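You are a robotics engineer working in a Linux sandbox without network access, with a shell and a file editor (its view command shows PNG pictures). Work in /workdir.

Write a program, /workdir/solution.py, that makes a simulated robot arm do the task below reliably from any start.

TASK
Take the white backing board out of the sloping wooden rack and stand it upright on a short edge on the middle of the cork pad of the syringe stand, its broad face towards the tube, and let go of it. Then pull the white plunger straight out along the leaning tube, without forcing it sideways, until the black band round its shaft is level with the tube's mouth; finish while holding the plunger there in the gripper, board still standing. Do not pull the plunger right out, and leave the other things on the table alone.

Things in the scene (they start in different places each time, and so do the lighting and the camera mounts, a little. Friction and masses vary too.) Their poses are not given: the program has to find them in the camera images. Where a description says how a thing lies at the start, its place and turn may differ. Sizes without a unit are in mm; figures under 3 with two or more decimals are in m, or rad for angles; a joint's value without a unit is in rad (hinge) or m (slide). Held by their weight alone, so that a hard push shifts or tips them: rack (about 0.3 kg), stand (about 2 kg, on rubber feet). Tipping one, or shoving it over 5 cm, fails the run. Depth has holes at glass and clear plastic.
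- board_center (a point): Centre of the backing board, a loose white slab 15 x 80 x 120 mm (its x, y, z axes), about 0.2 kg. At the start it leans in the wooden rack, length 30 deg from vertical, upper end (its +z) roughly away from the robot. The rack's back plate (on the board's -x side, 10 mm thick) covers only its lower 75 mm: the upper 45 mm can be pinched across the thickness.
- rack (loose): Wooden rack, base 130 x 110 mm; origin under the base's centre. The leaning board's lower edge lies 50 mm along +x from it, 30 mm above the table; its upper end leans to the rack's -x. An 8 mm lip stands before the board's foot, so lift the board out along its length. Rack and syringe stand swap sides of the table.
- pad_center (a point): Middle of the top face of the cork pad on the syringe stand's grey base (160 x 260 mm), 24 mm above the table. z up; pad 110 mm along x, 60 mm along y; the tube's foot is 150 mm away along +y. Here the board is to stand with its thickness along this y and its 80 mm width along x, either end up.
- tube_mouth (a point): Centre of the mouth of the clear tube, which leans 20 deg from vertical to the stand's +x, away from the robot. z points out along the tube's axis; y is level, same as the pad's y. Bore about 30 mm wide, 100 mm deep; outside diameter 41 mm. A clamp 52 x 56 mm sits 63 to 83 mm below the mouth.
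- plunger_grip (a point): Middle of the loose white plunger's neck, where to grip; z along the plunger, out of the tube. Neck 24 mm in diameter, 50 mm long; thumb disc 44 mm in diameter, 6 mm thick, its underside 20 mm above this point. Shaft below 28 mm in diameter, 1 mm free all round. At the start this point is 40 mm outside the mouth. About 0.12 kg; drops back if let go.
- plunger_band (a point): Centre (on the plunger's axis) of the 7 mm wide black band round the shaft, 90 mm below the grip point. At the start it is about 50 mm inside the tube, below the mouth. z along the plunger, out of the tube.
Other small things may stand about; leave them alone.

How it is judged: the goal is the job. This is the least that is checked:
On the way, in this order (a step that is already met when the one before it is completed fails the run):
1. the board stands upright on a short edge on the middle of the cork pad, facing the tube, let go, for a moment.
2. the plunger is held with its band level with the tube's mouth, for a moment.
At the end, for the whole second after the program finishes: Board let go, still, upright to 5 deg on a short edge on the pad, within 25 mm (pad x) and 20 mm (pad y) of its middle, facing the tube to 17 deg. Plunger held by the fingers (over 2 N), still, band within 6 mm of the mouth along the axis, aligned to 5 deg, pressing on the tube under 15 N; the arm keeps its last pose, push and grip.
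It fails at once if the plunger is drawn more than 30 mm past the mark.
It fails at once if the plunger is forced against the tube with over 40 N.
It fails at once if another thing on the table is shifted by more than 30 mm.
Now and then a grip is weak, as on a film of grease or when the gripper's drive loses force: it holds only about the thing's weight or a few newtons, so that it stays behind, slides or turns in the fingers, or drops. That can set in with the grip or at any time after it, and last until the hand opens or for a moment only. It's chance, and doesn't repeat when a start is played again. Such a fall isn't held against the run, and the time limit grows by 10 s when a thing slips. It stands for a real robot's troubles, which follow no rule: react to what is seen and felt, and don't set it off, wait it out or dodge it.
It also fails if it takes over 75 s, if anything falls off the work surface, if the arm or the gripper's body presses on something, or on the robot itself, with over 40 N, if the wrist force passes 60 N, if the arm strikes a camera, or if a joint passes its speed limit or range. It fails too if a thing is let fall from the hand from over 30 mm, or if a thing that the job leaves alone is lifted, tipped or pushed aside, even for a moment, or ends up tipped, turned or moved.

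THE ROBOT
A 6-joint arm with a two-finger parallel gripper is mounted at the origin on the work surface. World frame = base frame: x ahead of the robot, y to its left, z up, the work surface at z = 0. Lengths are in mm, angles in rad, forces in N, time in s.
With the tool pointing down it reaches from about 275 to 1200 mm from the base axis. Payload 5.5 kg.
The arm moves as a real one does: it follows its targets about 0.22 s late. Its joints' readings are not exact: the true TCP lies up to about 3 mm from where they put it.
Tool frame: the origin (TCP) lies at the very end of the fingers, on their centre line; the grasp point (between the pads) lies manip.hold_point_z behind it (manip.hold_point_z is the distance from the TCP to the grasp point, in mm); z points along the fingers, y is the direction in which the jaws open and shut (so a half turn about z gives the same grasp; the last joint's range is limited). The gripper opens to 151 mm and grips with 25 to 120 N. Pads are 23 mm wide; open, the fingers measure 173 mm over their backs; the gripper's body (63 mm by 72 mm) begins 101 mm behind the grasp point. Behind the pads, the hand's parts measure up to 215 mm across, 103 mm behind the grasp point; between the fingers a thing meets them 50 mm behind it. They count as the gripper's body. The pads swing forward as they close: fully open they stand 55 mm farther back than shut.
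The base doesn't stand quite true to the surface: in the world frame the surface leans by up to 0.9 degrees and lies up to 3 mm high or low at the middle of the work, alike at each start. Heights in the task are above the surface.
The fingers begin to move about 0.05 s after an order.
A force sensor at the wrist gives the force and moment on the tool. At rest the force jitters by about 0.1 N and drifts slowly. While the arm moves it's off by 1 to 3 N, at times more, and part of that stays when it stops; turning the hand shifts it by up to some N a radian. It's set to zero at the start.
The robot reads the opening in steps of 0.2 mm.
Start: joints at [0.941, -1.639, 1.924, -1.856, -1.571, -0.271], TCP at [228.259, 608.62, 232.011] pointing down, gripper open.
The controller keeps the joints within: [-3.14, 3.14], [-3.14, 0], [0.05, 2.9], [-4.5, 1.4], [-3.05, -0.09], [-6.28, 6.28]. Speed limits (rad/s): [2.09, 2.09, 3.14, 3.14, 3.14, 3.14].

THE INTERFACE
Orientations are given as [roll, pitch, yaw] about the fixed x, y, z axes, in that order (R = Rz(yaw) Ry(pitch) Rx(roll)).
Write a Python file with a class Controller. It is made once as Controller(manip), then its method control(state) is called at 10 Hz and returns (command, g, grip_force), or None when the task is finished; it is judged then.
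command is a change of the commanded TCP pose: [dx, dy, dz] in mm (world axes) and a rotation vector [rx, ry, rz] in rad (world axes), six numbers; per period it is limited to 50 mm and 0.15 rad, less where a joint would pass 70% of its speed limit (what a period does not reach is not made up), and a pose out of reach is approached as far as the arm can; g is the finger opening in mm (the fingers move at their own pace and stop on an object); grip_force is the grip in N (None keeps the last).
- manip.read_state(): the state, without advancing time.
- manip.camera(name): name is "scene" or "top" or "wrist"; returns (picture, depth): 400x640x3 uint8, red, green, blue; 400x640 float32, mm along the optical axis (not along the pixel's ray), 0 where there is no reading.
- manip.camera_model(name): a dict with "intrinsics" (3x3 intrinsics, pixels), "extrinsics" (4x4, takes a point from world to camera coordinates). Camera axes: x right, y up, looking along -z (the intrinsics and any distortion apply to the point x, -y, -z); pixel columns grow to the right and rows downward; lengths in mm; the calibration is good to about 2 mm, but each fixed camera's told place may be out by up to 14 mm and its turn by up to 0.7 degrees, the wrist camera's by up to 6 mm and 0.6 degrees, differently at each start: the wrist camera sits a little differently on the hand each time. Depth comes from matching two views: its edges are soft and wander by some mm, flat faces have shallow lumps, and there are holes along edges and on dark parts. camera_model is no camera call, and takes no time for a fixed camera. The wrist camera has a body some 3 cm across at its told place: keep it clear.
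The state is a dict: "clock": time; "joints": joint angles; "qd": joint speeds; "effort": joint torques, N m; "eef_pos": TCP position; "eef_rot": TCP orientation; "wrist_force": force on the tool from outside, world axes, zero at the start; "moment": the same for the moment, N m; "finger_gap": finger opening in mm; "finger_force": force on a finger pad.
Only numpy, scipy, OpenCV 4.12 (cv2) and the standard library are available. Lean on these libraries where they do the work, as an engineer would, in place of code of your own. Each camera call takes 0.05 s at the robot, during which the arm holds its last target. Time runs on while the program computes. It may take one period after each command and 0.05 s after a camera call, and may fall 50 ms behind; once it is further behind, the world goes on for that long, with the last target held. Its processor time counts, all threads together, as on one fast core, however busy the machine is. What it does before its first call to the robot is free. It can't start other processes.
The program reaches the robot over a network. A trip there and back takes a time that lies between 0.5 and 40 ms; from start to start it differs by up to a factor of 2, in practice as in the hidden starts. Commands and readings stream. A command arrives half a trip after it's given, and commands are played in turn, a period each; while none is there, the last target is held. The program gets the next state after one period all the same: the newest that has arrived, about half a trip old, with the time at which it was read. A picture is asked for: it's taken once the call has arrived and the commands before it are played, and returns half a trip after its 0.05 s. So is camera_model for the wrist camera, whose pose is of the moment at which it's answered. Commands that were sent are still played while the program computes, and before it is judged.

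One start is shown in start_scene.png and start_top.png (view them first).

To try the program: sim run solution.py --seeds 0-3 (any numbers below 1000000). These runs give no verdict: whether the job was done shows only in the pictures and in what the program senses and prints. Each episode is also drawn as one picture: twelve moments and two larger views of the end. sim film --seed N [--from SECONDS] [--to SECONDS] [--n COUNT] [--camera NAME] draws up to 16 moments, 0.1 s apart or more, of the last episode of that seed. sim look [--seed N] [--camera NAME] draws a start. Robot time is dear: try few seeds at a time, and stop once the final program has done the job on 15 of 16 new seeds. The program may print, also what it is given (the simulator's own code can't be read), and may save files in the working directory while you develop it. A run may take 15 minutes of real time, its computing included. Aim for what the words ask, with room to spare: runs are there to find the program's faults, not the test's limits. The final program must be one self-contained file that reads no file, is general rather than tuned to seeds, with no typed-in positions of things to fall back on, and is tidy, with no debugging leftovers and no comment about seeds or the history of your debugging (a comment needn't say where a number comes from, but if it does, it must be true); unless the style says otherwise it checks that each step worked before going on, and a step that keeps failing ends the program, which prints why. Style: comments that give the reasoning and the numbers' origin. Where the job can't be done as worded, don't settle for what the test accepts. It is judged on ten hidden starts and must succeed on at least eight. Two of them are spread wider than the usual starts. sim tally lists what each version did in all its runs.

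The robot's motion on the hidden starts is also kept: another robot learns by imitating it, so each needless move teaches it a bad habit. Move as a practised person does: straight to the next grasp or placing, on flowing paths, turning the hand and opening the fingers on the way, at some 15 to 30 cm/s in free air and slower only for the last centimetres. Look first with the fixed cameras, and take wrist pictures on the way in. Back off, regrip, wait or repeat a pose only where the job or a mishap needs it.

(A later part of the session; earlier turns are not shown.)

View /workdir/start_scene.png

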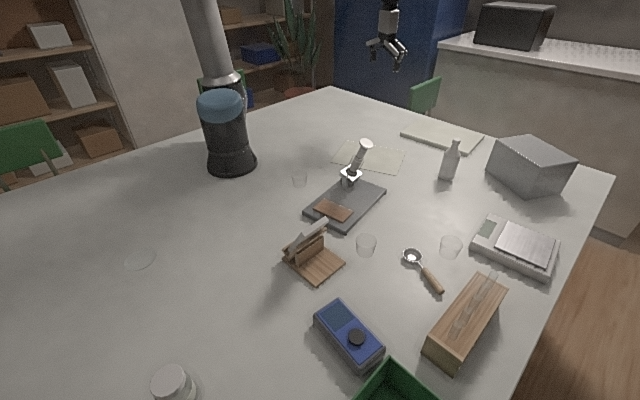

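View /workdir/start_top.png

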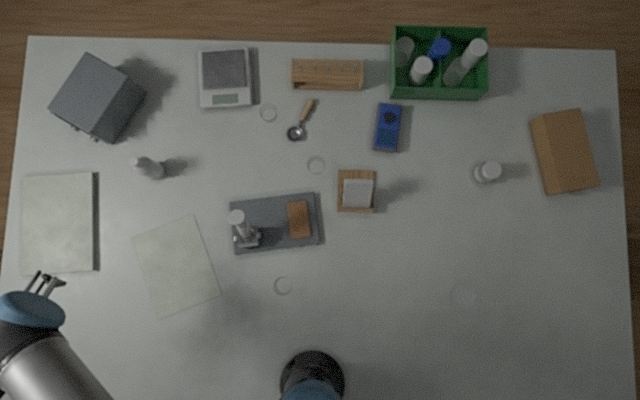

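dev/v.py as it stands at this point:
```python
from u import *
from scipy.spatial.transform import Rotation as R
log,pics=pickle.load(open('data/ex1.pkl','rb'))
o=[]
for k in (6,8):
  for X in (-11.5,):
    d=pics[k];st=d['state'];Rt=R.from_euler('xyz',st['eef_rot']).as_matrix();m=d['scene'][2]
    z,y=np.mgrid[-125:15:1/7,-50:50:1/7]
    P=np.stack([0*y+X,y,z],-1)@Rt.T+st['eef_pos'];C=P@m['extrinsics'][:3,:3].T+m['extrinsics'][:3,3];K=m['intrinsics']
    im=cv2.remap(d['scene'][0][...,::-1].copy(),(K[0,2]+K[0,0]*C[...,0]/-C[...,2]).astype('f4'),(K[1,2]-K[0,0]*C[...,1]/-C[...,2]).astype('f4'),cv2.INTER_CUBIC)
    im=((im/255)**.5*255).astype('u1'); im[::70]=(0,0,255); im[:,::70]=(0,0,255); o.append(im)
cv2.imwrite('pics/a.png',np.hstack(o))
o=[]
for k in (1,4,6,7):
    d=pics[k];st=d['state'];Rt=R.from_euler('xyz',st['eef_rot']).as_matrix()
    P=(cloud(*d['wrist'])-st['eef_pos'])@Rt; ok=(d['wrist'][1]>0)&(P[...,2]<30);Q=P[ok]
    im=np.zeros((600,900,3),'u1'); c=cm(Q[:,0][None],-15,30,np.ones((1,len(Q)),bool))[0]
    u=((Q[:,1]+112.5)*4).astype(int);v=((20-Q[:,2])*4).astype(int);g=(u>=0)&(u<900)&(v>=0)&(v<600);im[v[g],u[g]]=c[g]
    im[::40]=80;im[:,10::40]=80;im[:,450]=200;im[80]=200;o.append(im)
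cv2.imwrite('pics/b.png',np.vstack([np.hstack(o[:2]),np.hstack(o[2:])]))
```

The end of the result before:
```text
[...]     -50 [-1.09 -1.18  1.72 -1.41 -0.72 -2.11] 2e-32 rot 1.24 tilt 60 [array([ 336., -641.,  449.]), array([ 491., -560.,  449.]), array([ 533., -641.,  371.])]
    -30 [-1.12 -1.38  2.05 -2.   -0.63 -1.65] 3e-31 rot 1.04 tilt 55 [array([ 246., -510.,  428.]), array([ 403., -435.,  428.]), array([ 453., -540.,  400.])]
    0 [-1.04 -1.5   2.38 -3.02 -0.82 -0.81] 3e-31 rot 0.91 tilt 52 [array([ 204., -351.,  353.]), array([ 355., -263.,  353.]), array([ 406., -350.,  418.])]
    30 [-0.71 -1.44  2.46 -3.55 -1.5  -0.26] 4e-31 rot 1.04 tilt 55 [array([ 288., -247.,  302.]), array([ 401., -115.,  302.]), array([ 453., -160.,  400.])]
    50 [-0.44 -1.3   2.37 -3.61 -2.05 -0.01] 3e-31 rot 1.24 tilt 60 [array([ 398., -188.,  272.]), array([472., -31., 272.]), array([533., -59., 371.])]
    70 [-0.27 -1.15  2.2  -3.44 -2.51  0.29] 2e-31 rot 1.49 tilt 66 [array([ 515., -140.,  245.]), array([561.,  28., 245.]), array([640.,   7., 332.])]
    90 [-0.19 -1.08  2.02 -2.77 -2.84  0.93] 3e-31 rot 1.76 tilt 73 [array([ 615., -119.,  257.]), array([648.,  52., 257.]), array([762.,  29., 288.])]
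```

```bash
cd /workdir; cat > dev/base.py <<'E'
import itertools
import cv2
import numpy as np
from scipy import ndimage
from scipy.optimize import least_squares
from scipy.spatial.transform import Rotation
DT=.1
D1, A2, A3, D4, D5, D6 = 180.7, 612.7, 571.55, 174.15, 119.85, 116.55+282.45
JOINT_SPEED=np.array([2.09, 2.09, 3.14, 3.14, 3.14, 3.14])
def unit(v): return v/np.linalg.norm(v,axis=-1,keepdims=True)
def pose(p,R=np.eye(3)):
    T=np.eye(4);T[:3,:3]=R;T[:3,3]=p;return T
def shift(x=0,y=0,z=0): return pose([x,y,z])
def turn(axis,deg): return pose([0,0,0],Rotation.from_euler(axis,deg,degrees=True).as_matrix())
def frame(p,z,x):
    z=unit(z);x=unit(x-z*(x@z));return pose(p,np.c_[x,np.cross(z,x),z])
def apply(T,P): return P@T[:3,:3].T+T[:3,3]
inv=np.linalg.inv
def arm(T):
    x,y,z,p=(T[:,:3,i] for i in range(4))
    wrist=p-D6*z
    q1=np.arctan2(wrist[:,1],wrist[:,0])-np.arcsin(np.clip(D4/np.hypot(wrist[:,0],wrist[:,1]),0,1))
    out=np.c_[np.cos(q1),np.sin(q1),0*q1];side=np.c_[-np.sin(q1),np.cos(q1),0*q1]
    dot=lambda a,b:(a*b).sum(1)
    q5=-np.arccos(dot(z,side))
    axis5=unit(np.cross(z,side))
    joint4=wrist-D5*axis5
    r,h=dot(joint4,out),joint4[:,2]-D1
    q3=np.arccos(np.clip((r*r+h*h-A2**2-A3**2)/(2*A2*A3),-1,1))
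    q2=-np.arctan2(h,r)-np.arctan2(A3*np.sin(q3),A2+A3*np.cos(q3))
    q4=(np.arctan2(-dot(axis5,out),-axis5[:,2])-q2-q3+4.7)%(2*np.pi)-4.7
    q6=np.unwrap(np.arctan2(dot(axis5,y),dot(axis5,x)))
    return np.c_[q1,q2,q3,q4,q5,q6],wrist,joint4
def curve(poses,speeds,rounding):
    V=np.array([np.r_[T[:3,3],Rotation.from_matrix(T[:3,:3]).as_quat()] for T in poses])
    for i in range(1,len(V)):
        if V[i,3:]@V[i-1,3:]<0: V[i,3:]*=-1
    legs=np.linalg.norm(np.diff(V[:,:3],axis=0),axis=1)+1e-6
    t=np.linspace(0,1,16,endpoint=False)[:,None]
    rows,caps,at=[],[],V[0]
    for i in range(1,len(V)):
        last=i==len(V)-1
        a=V[i] if last else V[i]+(V[i-1]-V[i])*min(rounding[i-1]/legs[i-1],.5)
        rows.append(at+(a-at)*t);caps+=[speeds[i-1]]*len(t)
        if not last:
            at=V[i]+(V[i+1]-V[i])*min(rounding[i-1]/legs[i],.5)
            rows.append((1-t)**2*a+2*t*(1-t)*V[i]+t*t*at);caps+=list(speeds[i-1]+(speeds[i]-speeds[i-1])*t[:,0])
    V=np.vstack(rows+[V[-1]]);caps=np.array(caps+[speeds[-1]],float)
    keep=np.r_[True,np.abs(np.diff(V,axis=0)).max(1)>1e-7]
    return V[keep],caps[keep]
def matrices(V):
    T=np.tile(np.eye(4),(len(V),1,1));T[:,:3,:3]=Rotation.from_quat(V[:,3:]).as_matrix();T[:,:3,3]=V[:,:3];return T
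def timed(V,caps,v0=0,ACCEL=700):
    R=Rotation.from_quat(V[:,3:]);dp=np.diff(V[:,:3],axis=0)
    ds=np.maximum(np.linalg.norm(dp,axis=1),250*(R[1:]*R[:-1].inv()).magnitude())
    dq=np.abs(np.diff(arm(matrices(V))[0],axis=0))
    v=np.minimum(caps[1:],ds/((dq/(.55*JOINT_SPEED)).max(1)+1e-9));v=np.r_[v0,v];v[-1]=0
    bend=np.linalg.norm(np.diff(dp/ds[:,None],axis=0),axis=1)/((ds[1:]+ds[:-1])/2)
    v[1:-1]=np.minimum(v[1:-1],np.sqrt(ACCEL/(bend+1e-9)))
    for i in range(len(ds)): v[i+1]=min(v[i+1],np.sqrt(v[i]**2+2*ACCEL*ds[i]))
    for i in range(len(ds))[::-1]: v[i]=min(v[i],np.sqrt(v[i+1]**2+2*ACCEL*ds[i]))
    t=np.r_[0,np.cumsum(2*ds/(v[1:]+v[:-1]))]
    ticks=np.linspace(0,t[-1],int(np.ceil(t[-1]/DT))+1)[1:]
    return matrices(np.column_stack([np.interp(ticks,t,c) for c in V.T]))
def cloud(dep,K,T):
    v,u=np.mgrid[:400,:640]
    return apply(T,np.stack([(u-K[0,2])/K[0,0]*dep,-(v-K[1,2])/K[1,1]*dep,-dep],-1))
def table(P):
    Q=P[abs(P[:,2])<35][::11]
    A=np.c_[Q[:,:2],np.ones(len(Q))];k=np.ones(len(Q),bool)
    for t in (12,8,5,4,4):
        c=np.linalg.lstsq(A[k],Q[k,2],rcond=None)[0];k=abs(Q[:,2]-A@c)<t
    return c
def coarse(img,dep,m):
    P=cloud(dep,m['intrinsics'],inv(m['extrinsics']));ok=dep>0;c=table(P[ok])
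    Tt=frame([0,0,c[2]],np.r_[-c[:2],1],np.array([1.,0,0]));P=apply(inv(Tt),P);h=P[...,2]
    hsv=cv2.cvtColor(cv2.blur(img,(3,3)),cv2.COLOR_RGB2HSV)
    l,n=ndimage.label(ok&(h>12)&(h<32));S=B=D=None
    for j in np.flatnonzero(np.bincount(l.ravel())>2000)[1:]:
        k=l==j;ck=k&(hsv[...,1]>70)&(hsv[...,0]<25)
        if 400<ck.sum()<1200:
            ctr,(w,hh),a=cv2.minAreaRect(P[k][:,:2].astype('f4'));pad=P[ck].mean(0)
            a=np.radians(a+(90 if hh>w else 0));y=np.array([np.cos(a),np.sin(a),0]);y*=np.sign(y[:2]@(ctr-pad[:2]))
            S=frame(np.r_[pad[:2],24],np.array([0,0,1.]),np.cross(y,[0,0,1]))
            Q=apply(inv(S),P[ok&(h>185)&(h<215)]);Q=Q[(abs(Q[:,1]-150)<50)&(abs(Q[:,0])<80)];D=Q.mean(0)
            print('stand',pad.round(),w,hh,np.degrees(np.arctan2(S[1,0],S[0,0])),apply(inv(S),np.r_[ctr,20]).round(1),D.round(1))
    l,n=ndimage.label(ok&(h>60)&(h<170))
    for j in np.flatnonzero(np.bincount(l.ravel())>350)[1:]:
        Q=P[(l==j)&(h<120)]
        if not 250<len(Q)<900: continue
        k=np.ones(len(Q),bool)
        for t in (8,5,3,3):
            c=Q[k].mean(0);n=np.linalg.svd(Q[k]-c,full_matrices=False)[2][2];k=abs((Q-c)@n)<t
        n*=np.sign(n[2])
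        if abs(n[2]-.5)<.15 and k.mean()>.6:
            n=np.r_[unit(n[:2])*.866,.5];z=unit(np.array([0,0,1])-n*.5)
            B=frame(c-7.5*n+z*(82-c[2]+3.75)/.866,z,n);print('board',B[:3,3].round(),np.degrees(np.arctan2(-n[1],-n[0])),k.mean(),Q[k].std(0))
    return Tt@S,Tt@B,D
E
cat > dev/v.py <<'E'
from base import *
import pickle,ik
for q in ([.94,-1.64,1.92,-1.86,-1.57,-.27],[-1,-1.3,2.4,-3.3,-.8,2.]):
    p,M=ik.tool(q);print(arm(pose(p,M)[None])[0].round(3))
for i in range(10): coarse(*pickle.load(open(f'data/s{i}.pkl','rb'))['top'])
E
python3 dev/v.py
```

View /workdir/pics/film_11_0.png

```text
[[ 0.94 -1.64  1.92 -1.86 -1.57  0.27]]
[[-1.  -1.3  2.4 -3.3 -0.8 -2. ]]
stand [642.  99.  23.] 166.1524200439453 266.1752014160156 7.580860137939448 [ 0.7 75.4 -4. ] [  9.8 148.4 167.2]
board [ 449. -260.   82.] -45.84497953707769 0.7377690802348337 [16.5002807  16.48537114 17.31481343]
stand [575. 230.  24.] 261.610595703125 166.7522735595703 -16.080055236816417 [-0. 77. -4.] [  9.7 147.9 168.4]
board [ 600. -256.   82.] 0.11882737059543867 0.6824457593688363 [10.60634463 22.48406841 16.62011815]
stand [ 502. -355.   24.] 264.05084228515625 161.71885681152344 -2.268104553222652 [ 2.2 73.4 -4. ] [ 13.4 150.2 166.9]
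board [608. 129.  82.] -8.19371024010331 0.7352941176470589 [10.61402243 21.76036304 17.44153529]
stand [642. 127.  24.] 164.35118103027344 257.2182312011719 13.848344802856444 [-2.1 75.6 -4. ] [ 10.  146.9 169.9]
board [ 591. -116.   82.] 27.69858721252278 0.6334841628959276 [13.01855527 18.14536322 17.48316137]
stand [626. 104.  24.] 265.02227783203125 165.08216857910156 -7.141105651855469 [ 1.3 78.3 -4. ] [ 10.1 150.4 167. ]
board [ 477. -236.   82.] -18.652516915062705 0.774617067833698 [11.50340049 20.90975282 17.1801636 ]
stand [ 462. -302.   24.] 263.3517150878906 164.4401397705078 -16.72018432617187 [ 2.2 74.1 -4. ] [  9.1 153.5 165.7]
board [400. 186.  82.] 8.77953854167594 0.7006507592190889 [10.56169716 20.71357546 16.98975688]
stand [ 568. -244.   24.] 162.58689880371094 259.28466796875 11.87505149841309 [ 1.  75.9 -4. ] [ 11.9 150.5 168.8]
board [545. 179.  82.] -15.755072560724582 0.7428571428571429 [11.30244218 21.45870515 17.6016202 ]
stand [614.  37.  24.] 262.4599914550781 163.11256408691406 -4.675262451171883 [ 0.2 76.7 -4. ] [ 10.2 151.8 167.1]
board [ 530. -161.   82.] 4.560825228864764 0.7416666666666667 [10.97359935 20.93977725 16.8188644 ]
stand [ 562. -184.   24.] 166.3821258544922 263.5869445800781 12.971316337585453 [ 2.9 76.7 -4. ] [  8.3 152.9 168.1]
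board [518. 184.  82.] -1.2106585377980204 0.6942148760330579 [10.55978098 21.54709455 18.12019456]
stand [ 486. -355.   24.] 260.7981262207031 160.4673309326172 -9.279502868652347 [-0.3 74.8 -4. ] [  9.4 151.8 166.4]
board [640. 255.  82.] -38.824176491334114 0.6900726392251816 [16.41768125 18.41044733 17.18363685]
```

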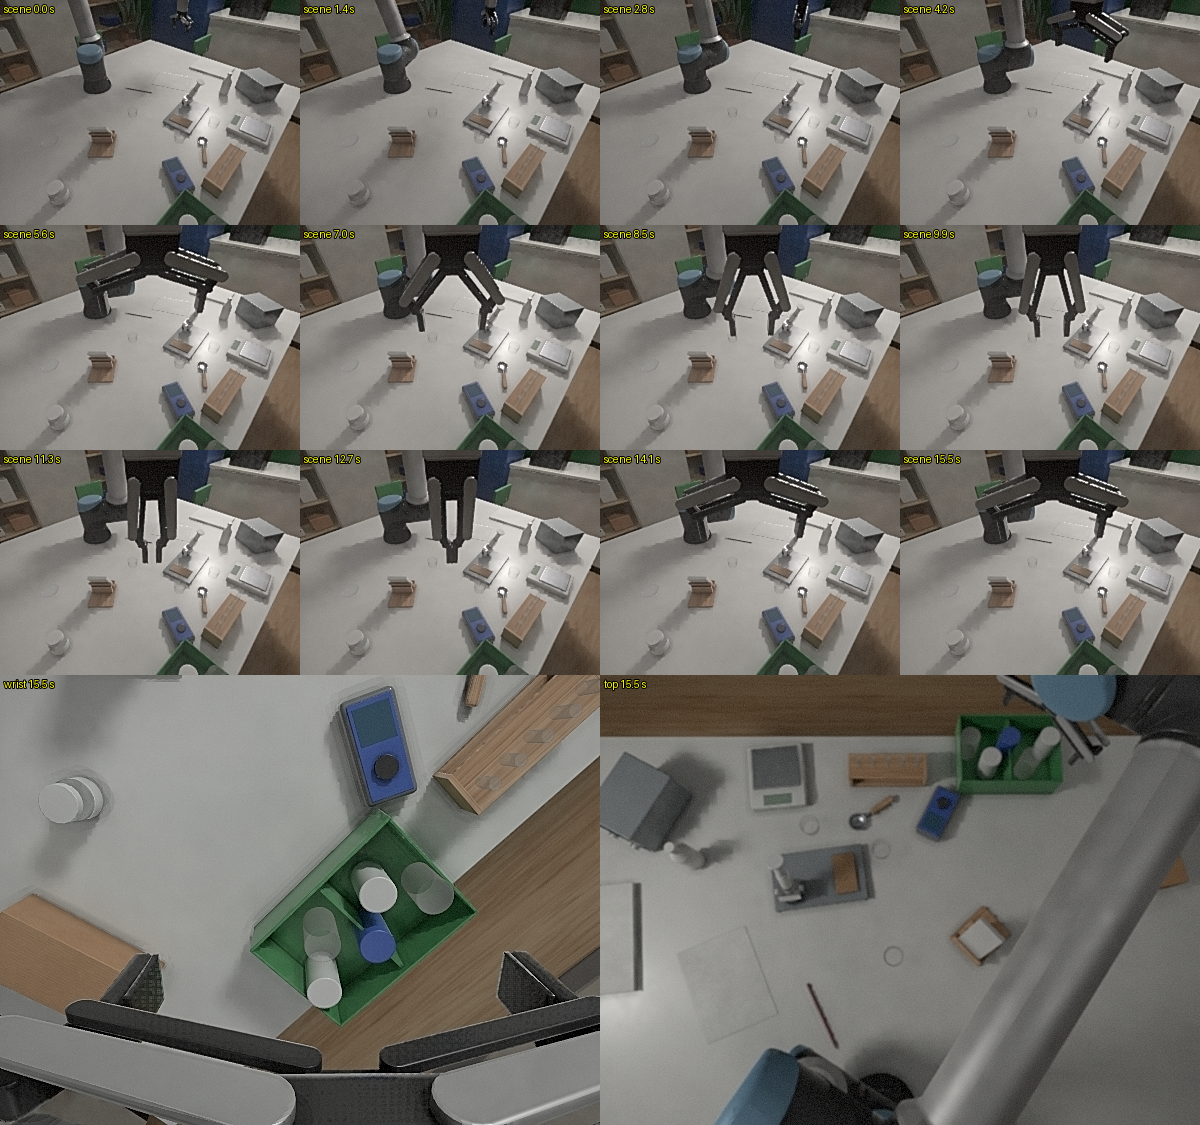

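```bash
cd /workdir; sed -i 's/np.arctan2(dot(axis5,y),dot(axis5,x))/np.arctan2(-dot(axis5,y),dot(axis5,x))/' dev/base.py; (cat dev/base.py; cat <<'E'
import pickle
def tcp(st): return pose(st['eef_pos'],Rotation.from_euler('xyz',st['eef_rot']).as_matrix())
class Controller:
    def __init__(s, m): s.m=m; s.g=151; s.gen=None; s.log=[]; s.pics=[]
    def go(s,poses,speeds,rounding,snaps=()):
        Ts=timed(*curve([s.T]+poses,speeds,rounding))
        for i,T in enumerate(Ts):
            if len(Ts)-i in snaps: s.snap()
            c=np.r_[T[:3,3]-s.T[:3,3],Rotation.from_matrix(T[:3,:3]@s.T[:3,:3].T).as_rotvec()];s.T=T;yield c
    def wait(s,n):
        for i in range(n): yield np.zeros(6)
    def snap(s):
        d={'before':s.m.read_state(),'g':s.g}
        d['pic']=s.m.camera('wrist');d['after']=s.m.read_state()
        s.pics.append(d)
    def run(s):
        s.snap();s.model=s.m.camera_model('wrist');s.top=s.m.camera('top')+(s.m.camera_model('top'),)
        S,B,D=coarse(*s.top);s.SB=S,B
        G=B@frame([0,0,27],np.array([0,0,-1.]),np.array([0,-1.,0]))
        s.g=55;hi=G@shift(z=-120);hi[2,3]=330;st=s.T.copy();st[2,3]=330;st[:2,3]+=.15*(hi-st)[:2,3]
        yield from s.go([st,hi,G@shift(z=-120),G@shift(z=-60)],[280,280,200,120],[100,100,40],(12,9,7,5,3))
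        yield from s.wait(5);s.snap()
        P=S@frame([0,0,87],np.array([0,0,-1.]),np.array([1.,0,0]))
        yield from s.go([shift(z=170)@G,P@shift(z=-220),P@shift(z=-40)],[200,250,150],[80,80],(12,9,7,5,3))
        yield from s.wait(5);s.snap()
        A=S@shift(5,150,147)@turn('y',20);ph=-60 if A[1,3]<100 else 30
        G=A@turn('z',-ph)@turn('y',-72)@frame([0,0,-18],np.array([0,0,-1.]),np.array([1.,0,0]))
        s.g=60
        yield from s.go([P@shift(z=-120),G@shift(z=-130),G@shift(z=-60)],[200,250,120],[50,50],(9,7,5,3))
        yield from s.wait(5);s.snap()
    def control(s, st):
        if s.gen is None: s.T=tcp(st); s.gen=s.run()
        c=next(s.gen,None); s.log.append((st,s.T.copy(),s.g))
        if c is None: pickle.dump((s.log,s.pics,s.model,s.top,s.SB),open('/workdir/data/ex2_%d.pkl'%s.SB[0][1,3],'wb')); return None
        return c,s.g,40
E
) > dev/ex2.py; sim run dev/ex2.py --seeds 1-2; ls data
```

```text
seed 1: ran (14.29 s)
  peaks (forces smoothed over 0.04 s; joint_speed as a share of its limit): {'wrist_N': 1.86, 'joint_speed': 0.37}
  printed:
    stand [ 503. -355.   25.] 263.1482238769531 160.40203857421875 -2.1649169921875 [ 2.8 74.  -4. ] [ 13.1 149.  167.1]
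    board [608. 129.  82.] -6.982628405043716 0.7334710743801653 [10.14787326 21.78757006 17.10570243]
seed 2: ran (14.97 s)
  peaks (forces smoothed over 0.04 s; joint_speed as a share of its limit): {'wrist_N': 1.96, 'joint_speed': 0.44}
  printed:
    stand [575. 230.  24.] 260.8118896484375 167.0994415283203 -16.415443420410156 [ 0.9 74.8 -4. ] [  9.  145.7 167.8]
    board [ 600. -258.   82.] -1.2974248960734296 0.734 [10.68277405 21.91053046 17.19177778]
seed 1 drawn, picture: /workdir/pics/film_13_1.png
seed 2 drawn, picture: /workdir/pics/film_13_2.png
2 run
ex1.pkl
ex2_-354.pkl
ex2_229.pkl
s0.pkl
s1.pkl
s2.pkl
s3.pkl
s4.pkl
s5.pkl
s6.pkl
s7.pkl
s8.pkl
s9.pkl
```

```bash
cd /workdir; cat > dev/v.py <<'E'
from base import *
import pickle,u
def tcp(st): return pose(st['eef_pos'],Rotation.from_euler('xyz',st['eef_rot']).as_matrix())
for f,o in (('ex2_-354','a'),('ex2_229','b')):
    log,pics,model,top,(S,B)=pickle.load(open(f'data/{f}.pkl','rb'))
    X=inv(tcp(pics[0]['before']))@inv(model['extrinsics']);ims=[]
    for i,d in enumerate(pics):
        r=[]
        for k in('before','after'):
            P=cloud(d['pic'][1],model['intrinsics'],tcp(d[k])@X)[d['pic'][1]>0];c=table(P);r.append(np.r_[c[:2]*1000,c@[550,0,1]].round(1))
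        print(i,round(d['before']['clock'],3),round(d['after']['clock']-d['before']['clock'],3),(d['after']['eef_pos']-d['before']['eef_pos']).round(1),*r)
        if i in(2,4,6,8,10,12,13,15,17):
            ims.append(np.hstack([d['pic'][0][...,::-1],u.cm(d['pic'][1],150,550,d['pic'][1]>0)]))
    ims.append(ims[0]*0)
    cv2.imwrite(f'pics/{o}.png',np.vstack([np.hstack(ims[i:i+2]) for i in range(0,10,2)]))
E
python3 dev/v.py
```

View /workdir/pics/a.png

```text
0 0.0 0.058 [-0. -0.  0.] [-16.5 -15.5   2.2] [-16.5 -15.5   2.2]
1 2.842 0.067 [ 11.3 -12.2  -3. ] [-11.3 -13.9   4.7] [-26.3 -10.2   2.3]
2 3.208 0.067 [ 4.1 -4.5 -9.7] [-12.9 -13.6   6.5] [-18.5 -12.2  -2.7]
3 3.475 0.067 [  0.6  -0.7 -10.4] [-14.5 -13.4   6.7] [-15.1 -13.3  -3.6]
4 3.742 0.067 [-1.1  0.1 -9.2] [-14.6 -13.4   6.5] [-14.7 -13.3  -2.7]
5 4.008 0.075 [-2.9  0.3 -7.8] [-14.6 -13.5   5.9] [-14.6 -13.5  -1.9]
6 4.883 0.067 [-0.1  0.  -0.1] [-14.4 -13.5   4.2] [-14.4 -13.5   4.1]
7 7.55 0.067 [ -3.6 -14.8  -0.7] [-15.1  -2.1   5.5] [ -4.3 -15.3   1.2]
8 7.917 0.067 [-1.6 -6.  -8.5] [-12.5  -3.2   7.2] [-8.5 -8.1 -2.9]
9 8.183 0.067 [-0.4 -1.4 -8.4] [-11.3  -4.    7. ] [-10.3  -5.2  -1.8]
10 8.45 0.067 [-0.1 -0.2 -8.1] [-11.   -4.2   6.7] [-10.8  -4.4  -1.5]
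11 8.717 0.067 [-0.  -0.1 -8.1] [-11.   -4.3   6.7] [-10.8  -4.4  -1.5]
12 9.583 0.067 [ 0.  -0.  -0.1] [-10.9  -4.5   4.7] [-10.9  -4.5   4.5]
13 11.25 0.067 [-1.   2.9 -0.5] [-22.6 -12.5   0.9] [15.1 20.6 13.3]
14 11.517 0.067 [-0.5  3.  -0.7] [-20.8 -10.8   1. ] [ 7.8 14.   9.8]
15 11.783 0.067 [ 0.2  3.9 -1.5] [-20.1 -10.5   0.7] [ 3.4 10.   6.9]
16 12.05 0.067 [ 1.7  5.3 -2.7] [-17.6  -8.6   1.4] [-6.9  0.7  2. ]
17 12.917 0.067 [ 0.   0.1 -0.1] [-15.   -6.3   1.3] [-15.   -6.3   1.3]
0 0.0 0.058 [0. 0. 0.] [ -8.3 -15.6   2.4] [ -8.3 -15.6   2.5]
1 3.833 0.067 [  8.1 -15.7  -1.3] [ -2.6 -13.6  -2.3] [-13.4 -11.8  -2.6]
2 4.2 0.067 [ 3.9 -7.8 -7.2] [ -3.4 -13.9  -1.6] [ -8.8 -12.9  -8. ]
3 4.467 0.067 [ 0.7 -1.6 -9.8] [ -4.4 -13.8  -0.9] [ -5.5 -13.6 -10.5]
4 4.733 0.067 [-1.1 -0.2 -9.2] [ -4.9 -13.6  -0.9] [ -4.9 -13.5 -10.1]
5 5.0 0.067 [-2.6 -0.  -7. ] [ -4.8 -13.6  -1.4] [ -4.8 -13.7  -8.4]
6 5.867 0.067 [-0.1 -0.  -0.1] [ -4.7 -13.6  -2.8] [ -4.7 -13.6  -2.9]
7 8.533 0.067 [-1.2 15.  -0.9] [-15.9 -10.3   0.3] [ -5.4 -23.9   1.4]
8 8.9 0.067 [-0.5  6.  -8.6] [-15.4 -12.2   2.1] [-11.4 -17.1  -5.4]
9 9.167 0.067 [-0.1  1.3 -8.4] [-14.9 -13.1   2.2] [-13.9 -14.2  -6. ]
10 9.433 0.067 [ 0.   0.1 -8.1] [-14.7 -13.2   2.2] [-14.5 -13.3  -5.9]
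11 9.7 0.067 [ 0.  -0.1 -8.1] [-14.9 -13.3   2.2] [-14.9 -13.3  -5.9]
12 10.567 0.067 [ 0.  -0.  -0.1] [-14.9 -13.1   0.4] [-15.  -13.    0.3]
13 11.933 0.067 [-0.7 12.9  0.3] [-22.5  -1.1  -6.8] [ 23.1 -40.5   6.1]
14 12.2 0.067 [-0.2 10.2  0. ] [-18.7  -2.2  -8.2] [ 18.7 -33.7   3.4]
15 12.467 0.067 [ 1.4  5.  -1.6] [-14.1  -4.1  -8.3] [ 10.2 -23.4  -2.3]
16 12.733 0.067 [ 3.1 -1.7 -3.5] [-8.8 -6.6 -7.2] [ -1.  -12.8  -8.3]
17 13.6 0.067 [ 0.1 -0.1 -0.1] [-6.6 -8.1 -7.5] [-6.6 -8.2 -7.6]
```

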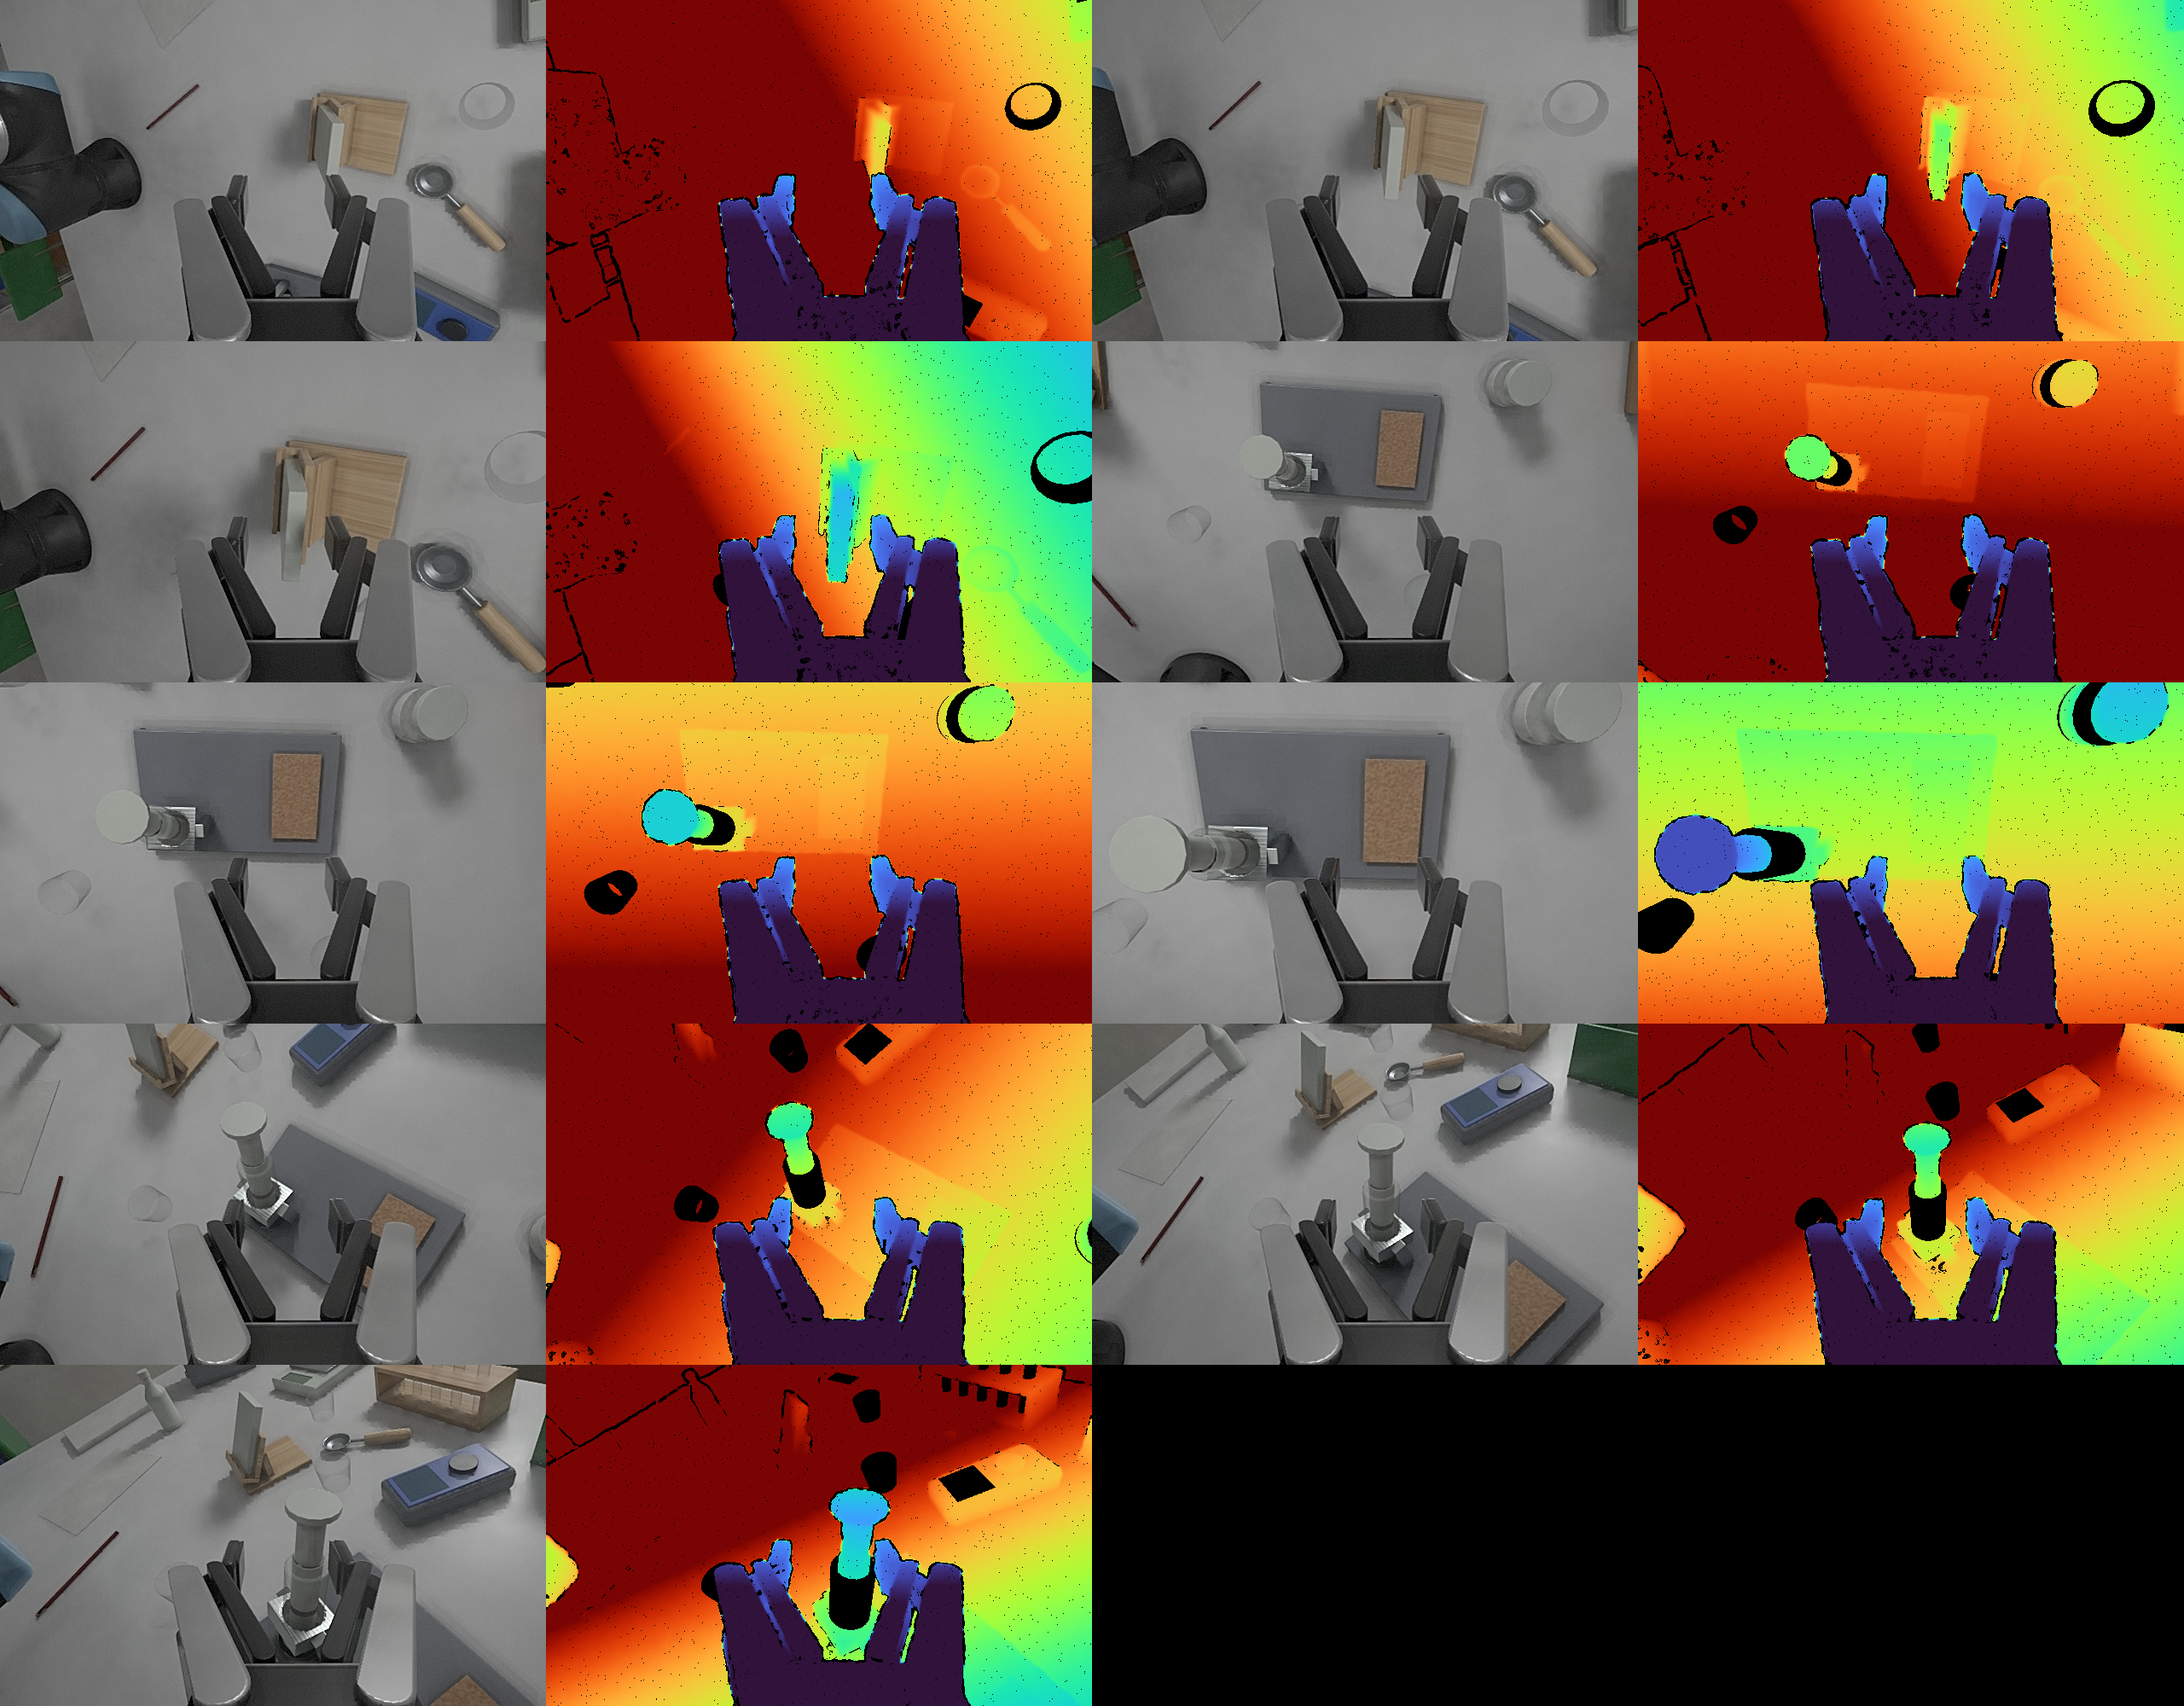

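```bash
cd /workdir; cat > dev/v.py <<'E'
from base import *
import pickle,u
def tcp(st): return pose(st['eef_pos'],Rotation.from_euler('xyz',st['eef_rot']).as_matrix())
def plot(Q,C,a,b,sc=3,W=380,H=560):
    im=np.zeros((H,W,3),'u1');im[H//2%(10*sc)::10*sc]=50;im[:,W//2%(10*sc)::10*sc]=50;im[H//2]=110;im[:,W//2]=110
    x=(W/2+Q[:,a]*sc).astype(int);y=(H/2-Q[:,b]*sc).astype(int);k=(x>=0)&(x<W-1)&(y>=0)&(y<H-1)
    for dx in(0,1):im[y[k],x[k]+dx]=np.clip(C[k][:,::-1]*1.8,0,255)
    return im
rows=[]
log,pics,model,top,(S,B)=pickle.load(open('data/ex2_-354.pkl','rb'))
X=inv(tcp(pics[0]['before']))@inv(model['extrinsics'])
def get(i,F,lim):
    d=pics[i];a,b=tcp(d['before']),tcp(d['after']);P=apply(inv(F),cloud(d['pic'][1],model['intrinsics'],(.75*a+.25*b)@X));k=(d['pic'][1]>0)&(abs(P)<lim).all(-1);return P[k],d['pic'][0][k]
rows.append(np.hstack([plot(*get(i,B,[40,70,90]),a,b) for i in(4,6) for a,b in((0,2),(1,2),(0,1))]))
A=S@shift(5,150,147)@turn('y',20)
rows.append(np.hstack([plot(*get(i,A@turn('z',60),[40,40,70]),a,b,4) for i in(16,17) for a,b in((0,2),(1,2),(0,1))]))
cv2.imwrite('pics/a.png',np.vstack(rows))
# fingers
for i in range(10):
    d=pickle.load(open(f'data/s{i}.pkl','rb'));P=apply(inv(tcp(d['state'])),u.cloud(*d['wrist']))[d['wrist'][1]>0]
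    P=P[P[:,2]<-50];r=[]
    pad=P[(P[:,2]>-86)&(P[:,2]<-68)&(abs(P[:,1])>60)&(abs(P[:,1])<95)]
    inner=pad[abs(pad[:,0])<4];y=[np.median(inner[inner[:,1]*s>0,1]) for s in(1,-1)];y0=np.mean(y)
    fr=pad[(abs(pad[:,1]-y0)>78)&(abs(pad[:,1]-y0)<82)]
    lk=P[(abs(P[:,1]-y0)>25)&(abs(P[:,1]-y0)<60)&(P[:,2]>-135)&(P[:,2]<-95)]
    zz=lk[:,2]-.31*abs(lk[:,1]-y0);inn=zz>np.percentile(zz,97)-14
    x0=np.median(lk[inn,0])
    print(i,np.round([y[0]-y[1],y0,np.median(fr[:,0]),x0],1),np.percentile(zz,[90,97]).round(1),len(inner))
    if i<3: rows.append(np.hstack([plot(P+[0,0,100],np.full(P.shape,140),1,2,4,1000,400),plot(P[(abs(P[:,1]-45)<5)]+[0,0,100],np.full(P.shape,140)[(abs(P[:,1]-45)<5)],0,2,4,400,400),plot(P[(abs(P[:,1]-79)<8)]+[0,0,100],np.full(P.shape,140)[(abs(P[:,1]-79)<8)],0,2,4,400,400)]))
cv2.imwrite('pics/b.png',np.vstack(rows[2:]))
E
python3 dev/v.py
```

View /workdir/pics/a.png

View /workdir/pics/b.png

```text
0 [151.6   2.4   7.5   8.9] [-125.9 -121.4] 659
1 [150.8   1.8   6.5   7.7] [-123.9 -119.5] 629
2 [150.9  -3.3   9.1  10.2] [-125.4 -120.4] 655
3 [149.9   0.8  12.1  13.4] [-121.2 -118.5] 282
4 [150.8   0.8  12.   12.9] [-126.8 -122.6] 559
5 [149.8   2.4  15.5  16.6] [-123.1 -120.6] 172
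6 [151.   -0.9  10.7  12.2] [-125.6 -121.9] 587
7 [151.1  -1.3   9.6  10.8] [-125.7 -121.7] 630
8 [150.2   2.5  11.8  13. ] [-128.5 -122.6] 635
9 [150.9   3.1  11.4  12.3] [-126. -122.] 551
```

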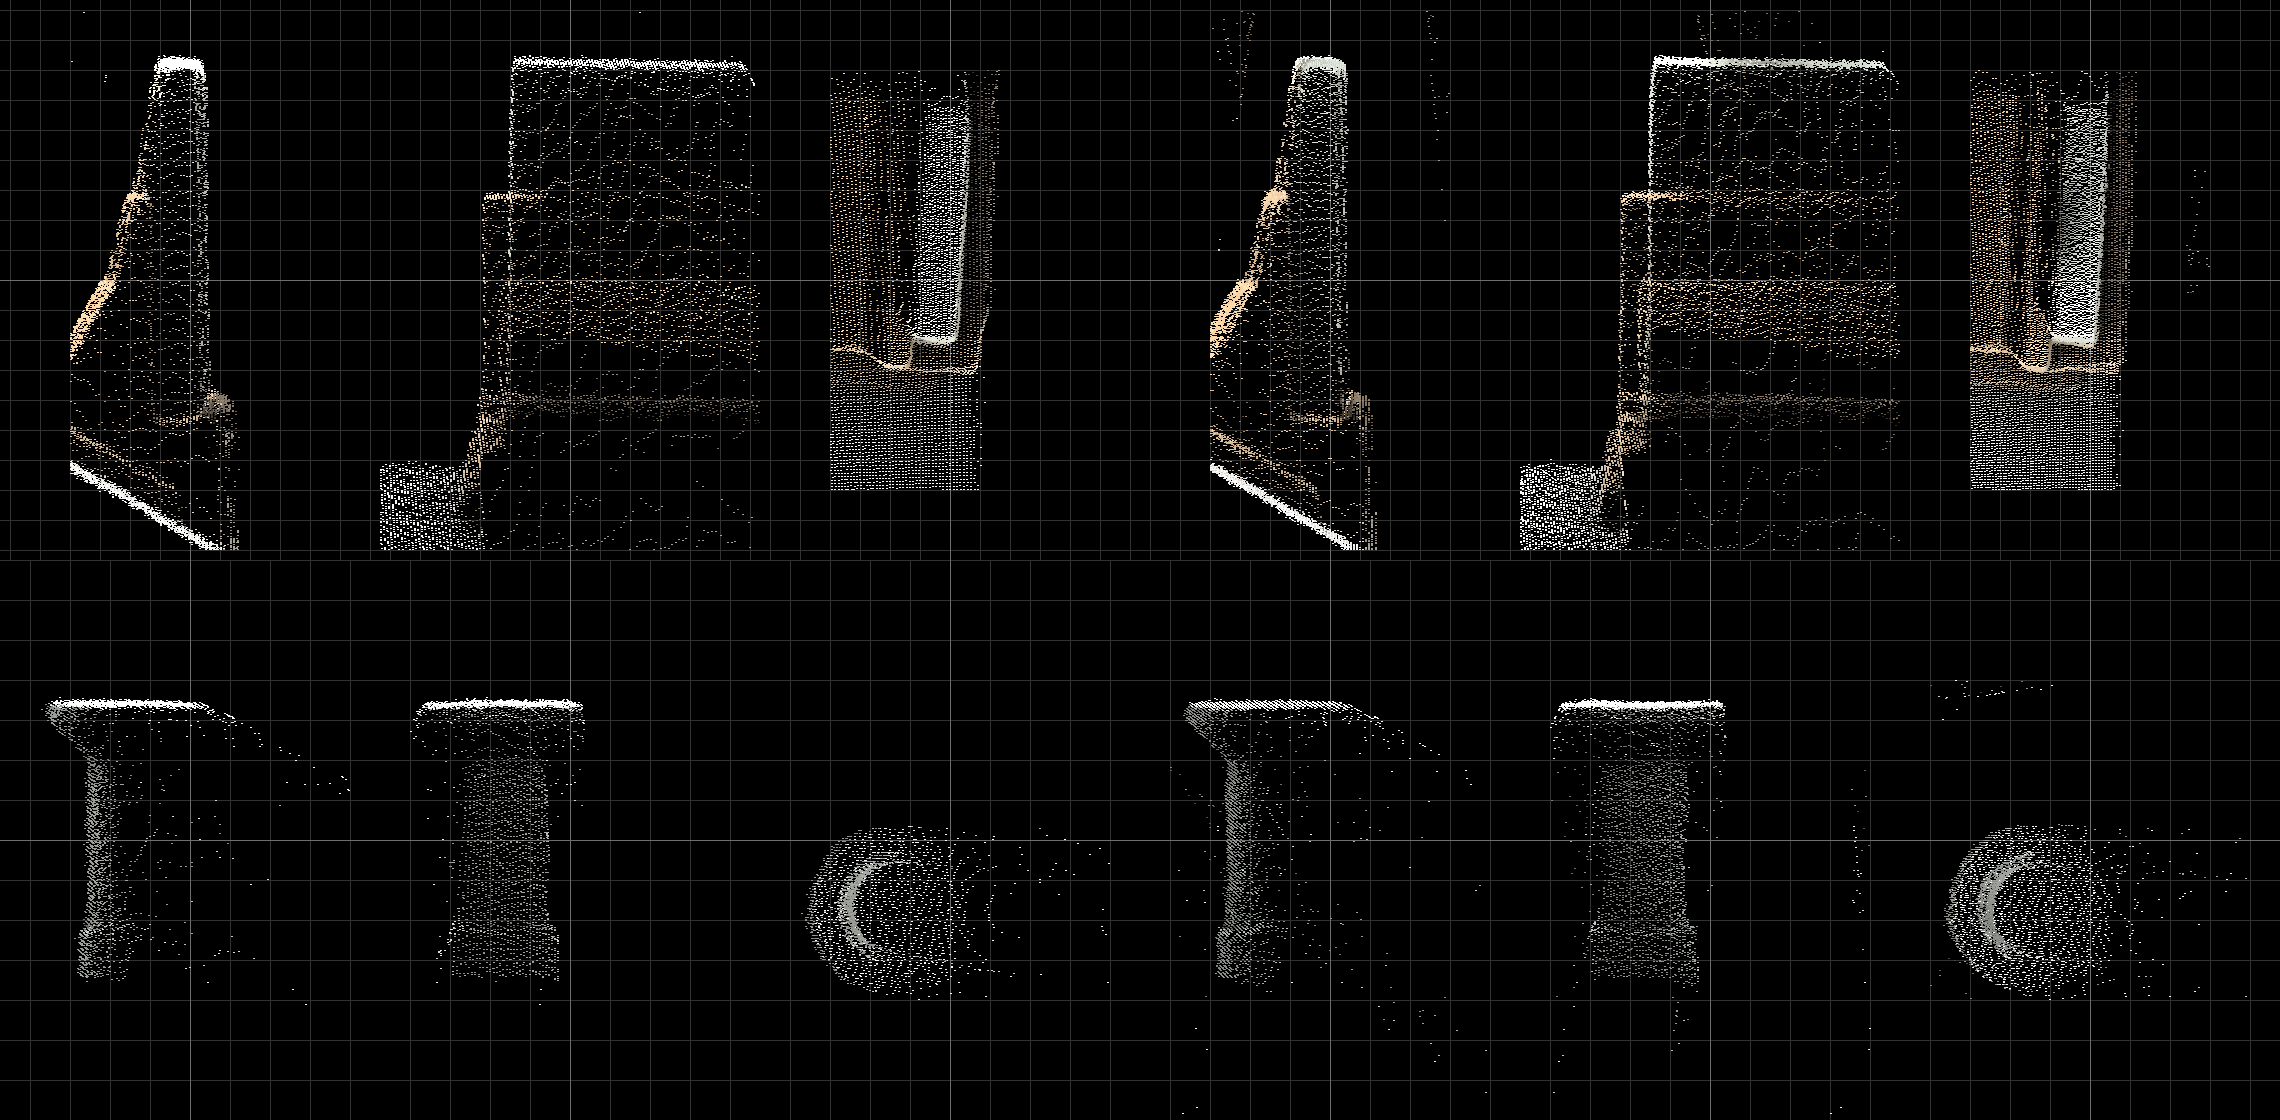

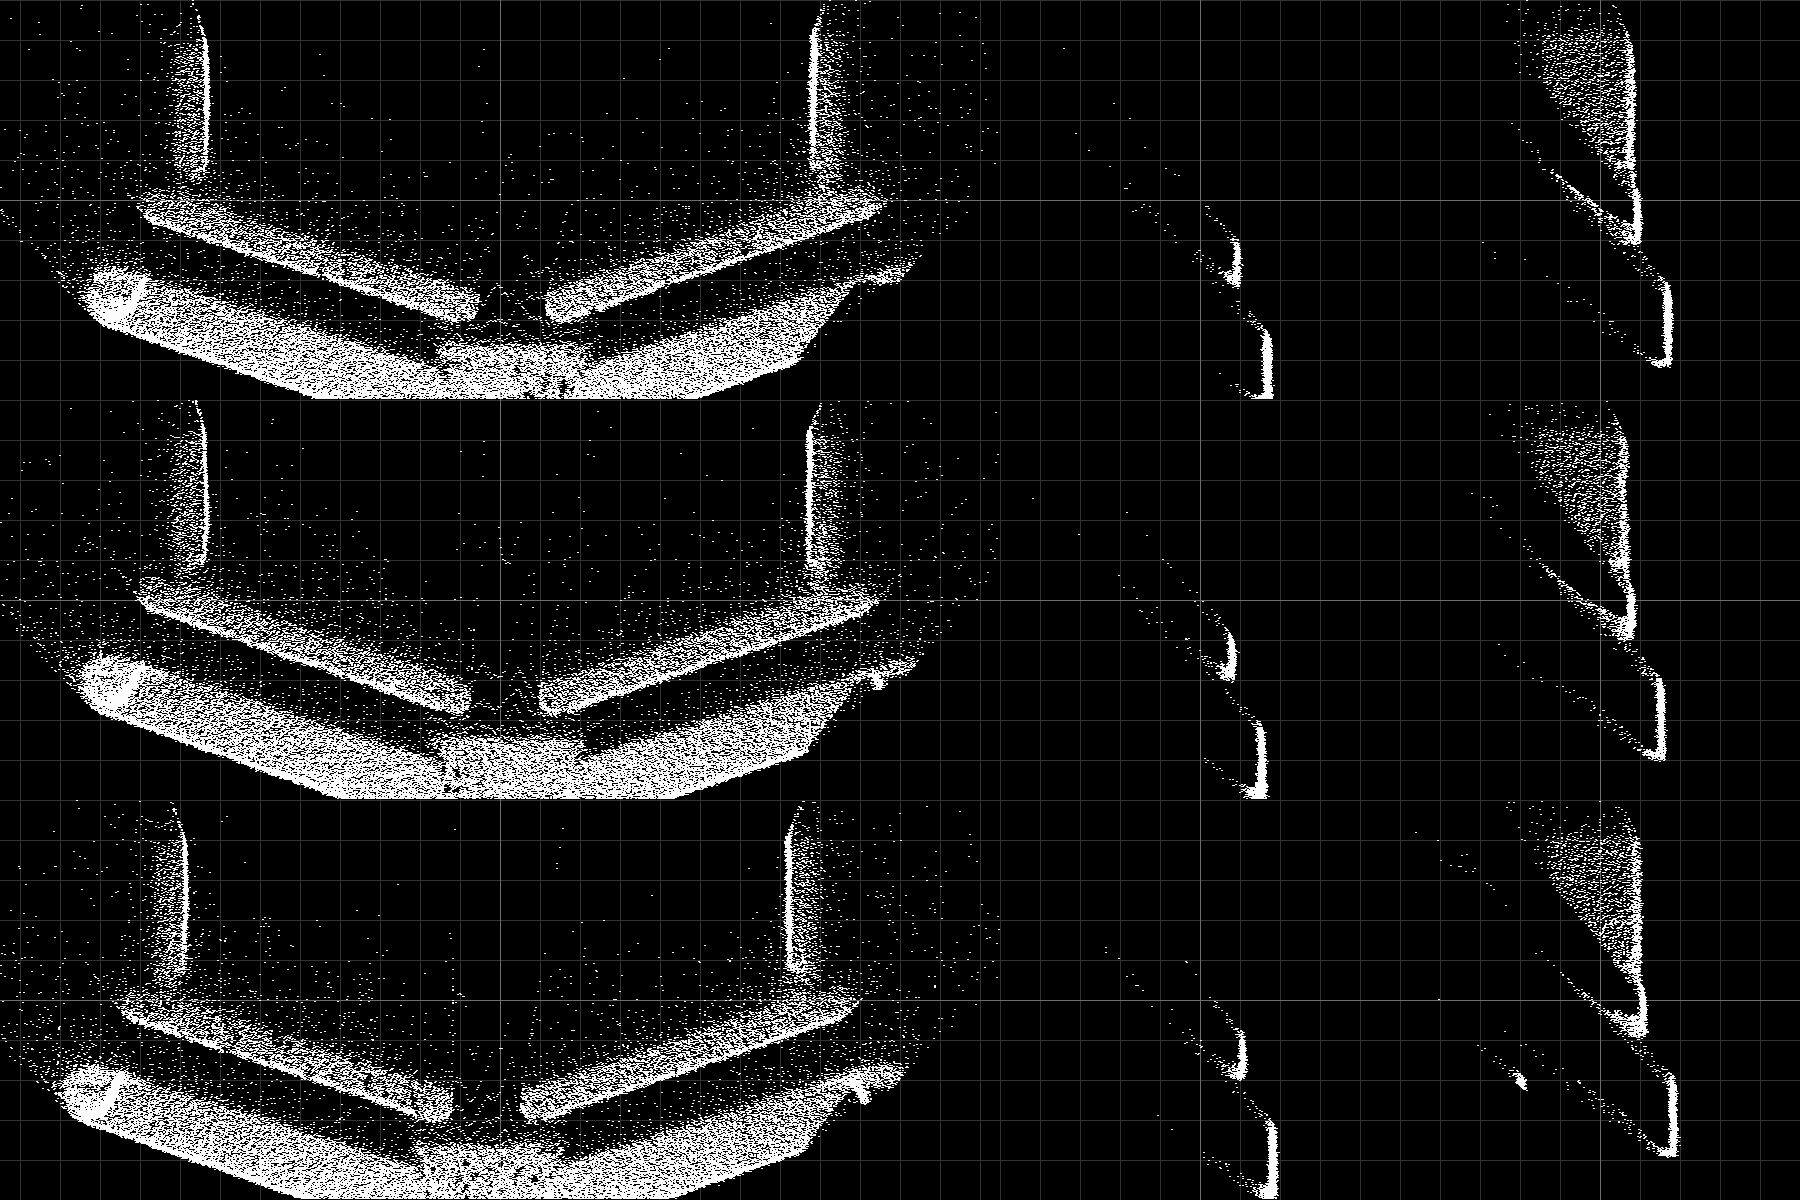

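```bash
cd /workdir; cat > dev/v.py <<'E'
from base import *
import pickle,u
def tcp(st): return pose(st['eef_pos'],Rotation.from_euler('xyz',st['eef_rot']).as_matrix())
o=[]
for i in range(10):
    d=pickle.load(open(f'data/s{i}.pkl','rb'));P=apply(inv(tcp(d['state'])),u.cloud(*d['wrist']))[d['wrist'][1]>0]
    x,y,z=P[P[:,2]<-50].T
    pads=(z>-85)&(z<-66)
    x0=np.percentile(x[pads],85)
    face=pads&(x<x0-4)
    y0=np.mean([np.median(y[face&(y*s>0)]) for s in(1,-1)])
    w=abs(y-y0);link=(w>25)&(w<60)&(abs(x-x0-1)<3)&(z>-135)
    zz=z[link]-.31*w[link]
    o.append([x0,y0,np.median(zz),np.percentile(zz,10),np.median(x[link]),link.sum()]);print(np.round(o[-1],1))
print(np.mean(o,0),np.std(o,0))
E
python3 dev/v.py
```

```text
[ 7.600e+00  2.400e+00 -1.309e+02 -1.337e+02  9.000e+00  4.326e+03]
[ 6.500e+00  1.800e+00 -1.290e+02 -1.318e+02  7.800e+00  4.583e+03]
[ 9.000e+00 -3.300e+00 -1.306e+02 -1.335e+02  1.030e+01  4.513e+03]
[ 1.220e+01  7.000e-01 -1.253e+02 -1.279e+02  1.350e+01  4.429e+03]
[ 1.180e+01  8.000e-01 -1.321e+02 -1.348e+02  1.300e+01  4.877e+03]
[ 1.550e+01  2.100e+00 -1.272e+02 -1.301e+02  1.670e+01  4.280e+03]
[ 1.070e+01 -9.000e-01 -1.309e+02 -1.335e+02  1.220e+01  4.731e+03]
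[ 9.500e+00 -1.200e+00 -1.308e+02 -1.336e+02  1.090e+01  4.764e+03]
[ 1.140e+01  2.400e+00 -1.341e+02 -1.370e+02  1.310e+01  4.651e+03]
[ 1.130e+01  3.200e+00 -1.311e+02 -1.339e+02  1.240e+01  4.865e+03]
[ 1.05469282e+01  7.88272070e-01 -1.30209470e+02 -1.32991367e+02
  1.18890324e+01  4.60190000e+03] [  2.42449709   1.93355235   2.35254182   2.38222498   2.39030019
 202.02744863]
```

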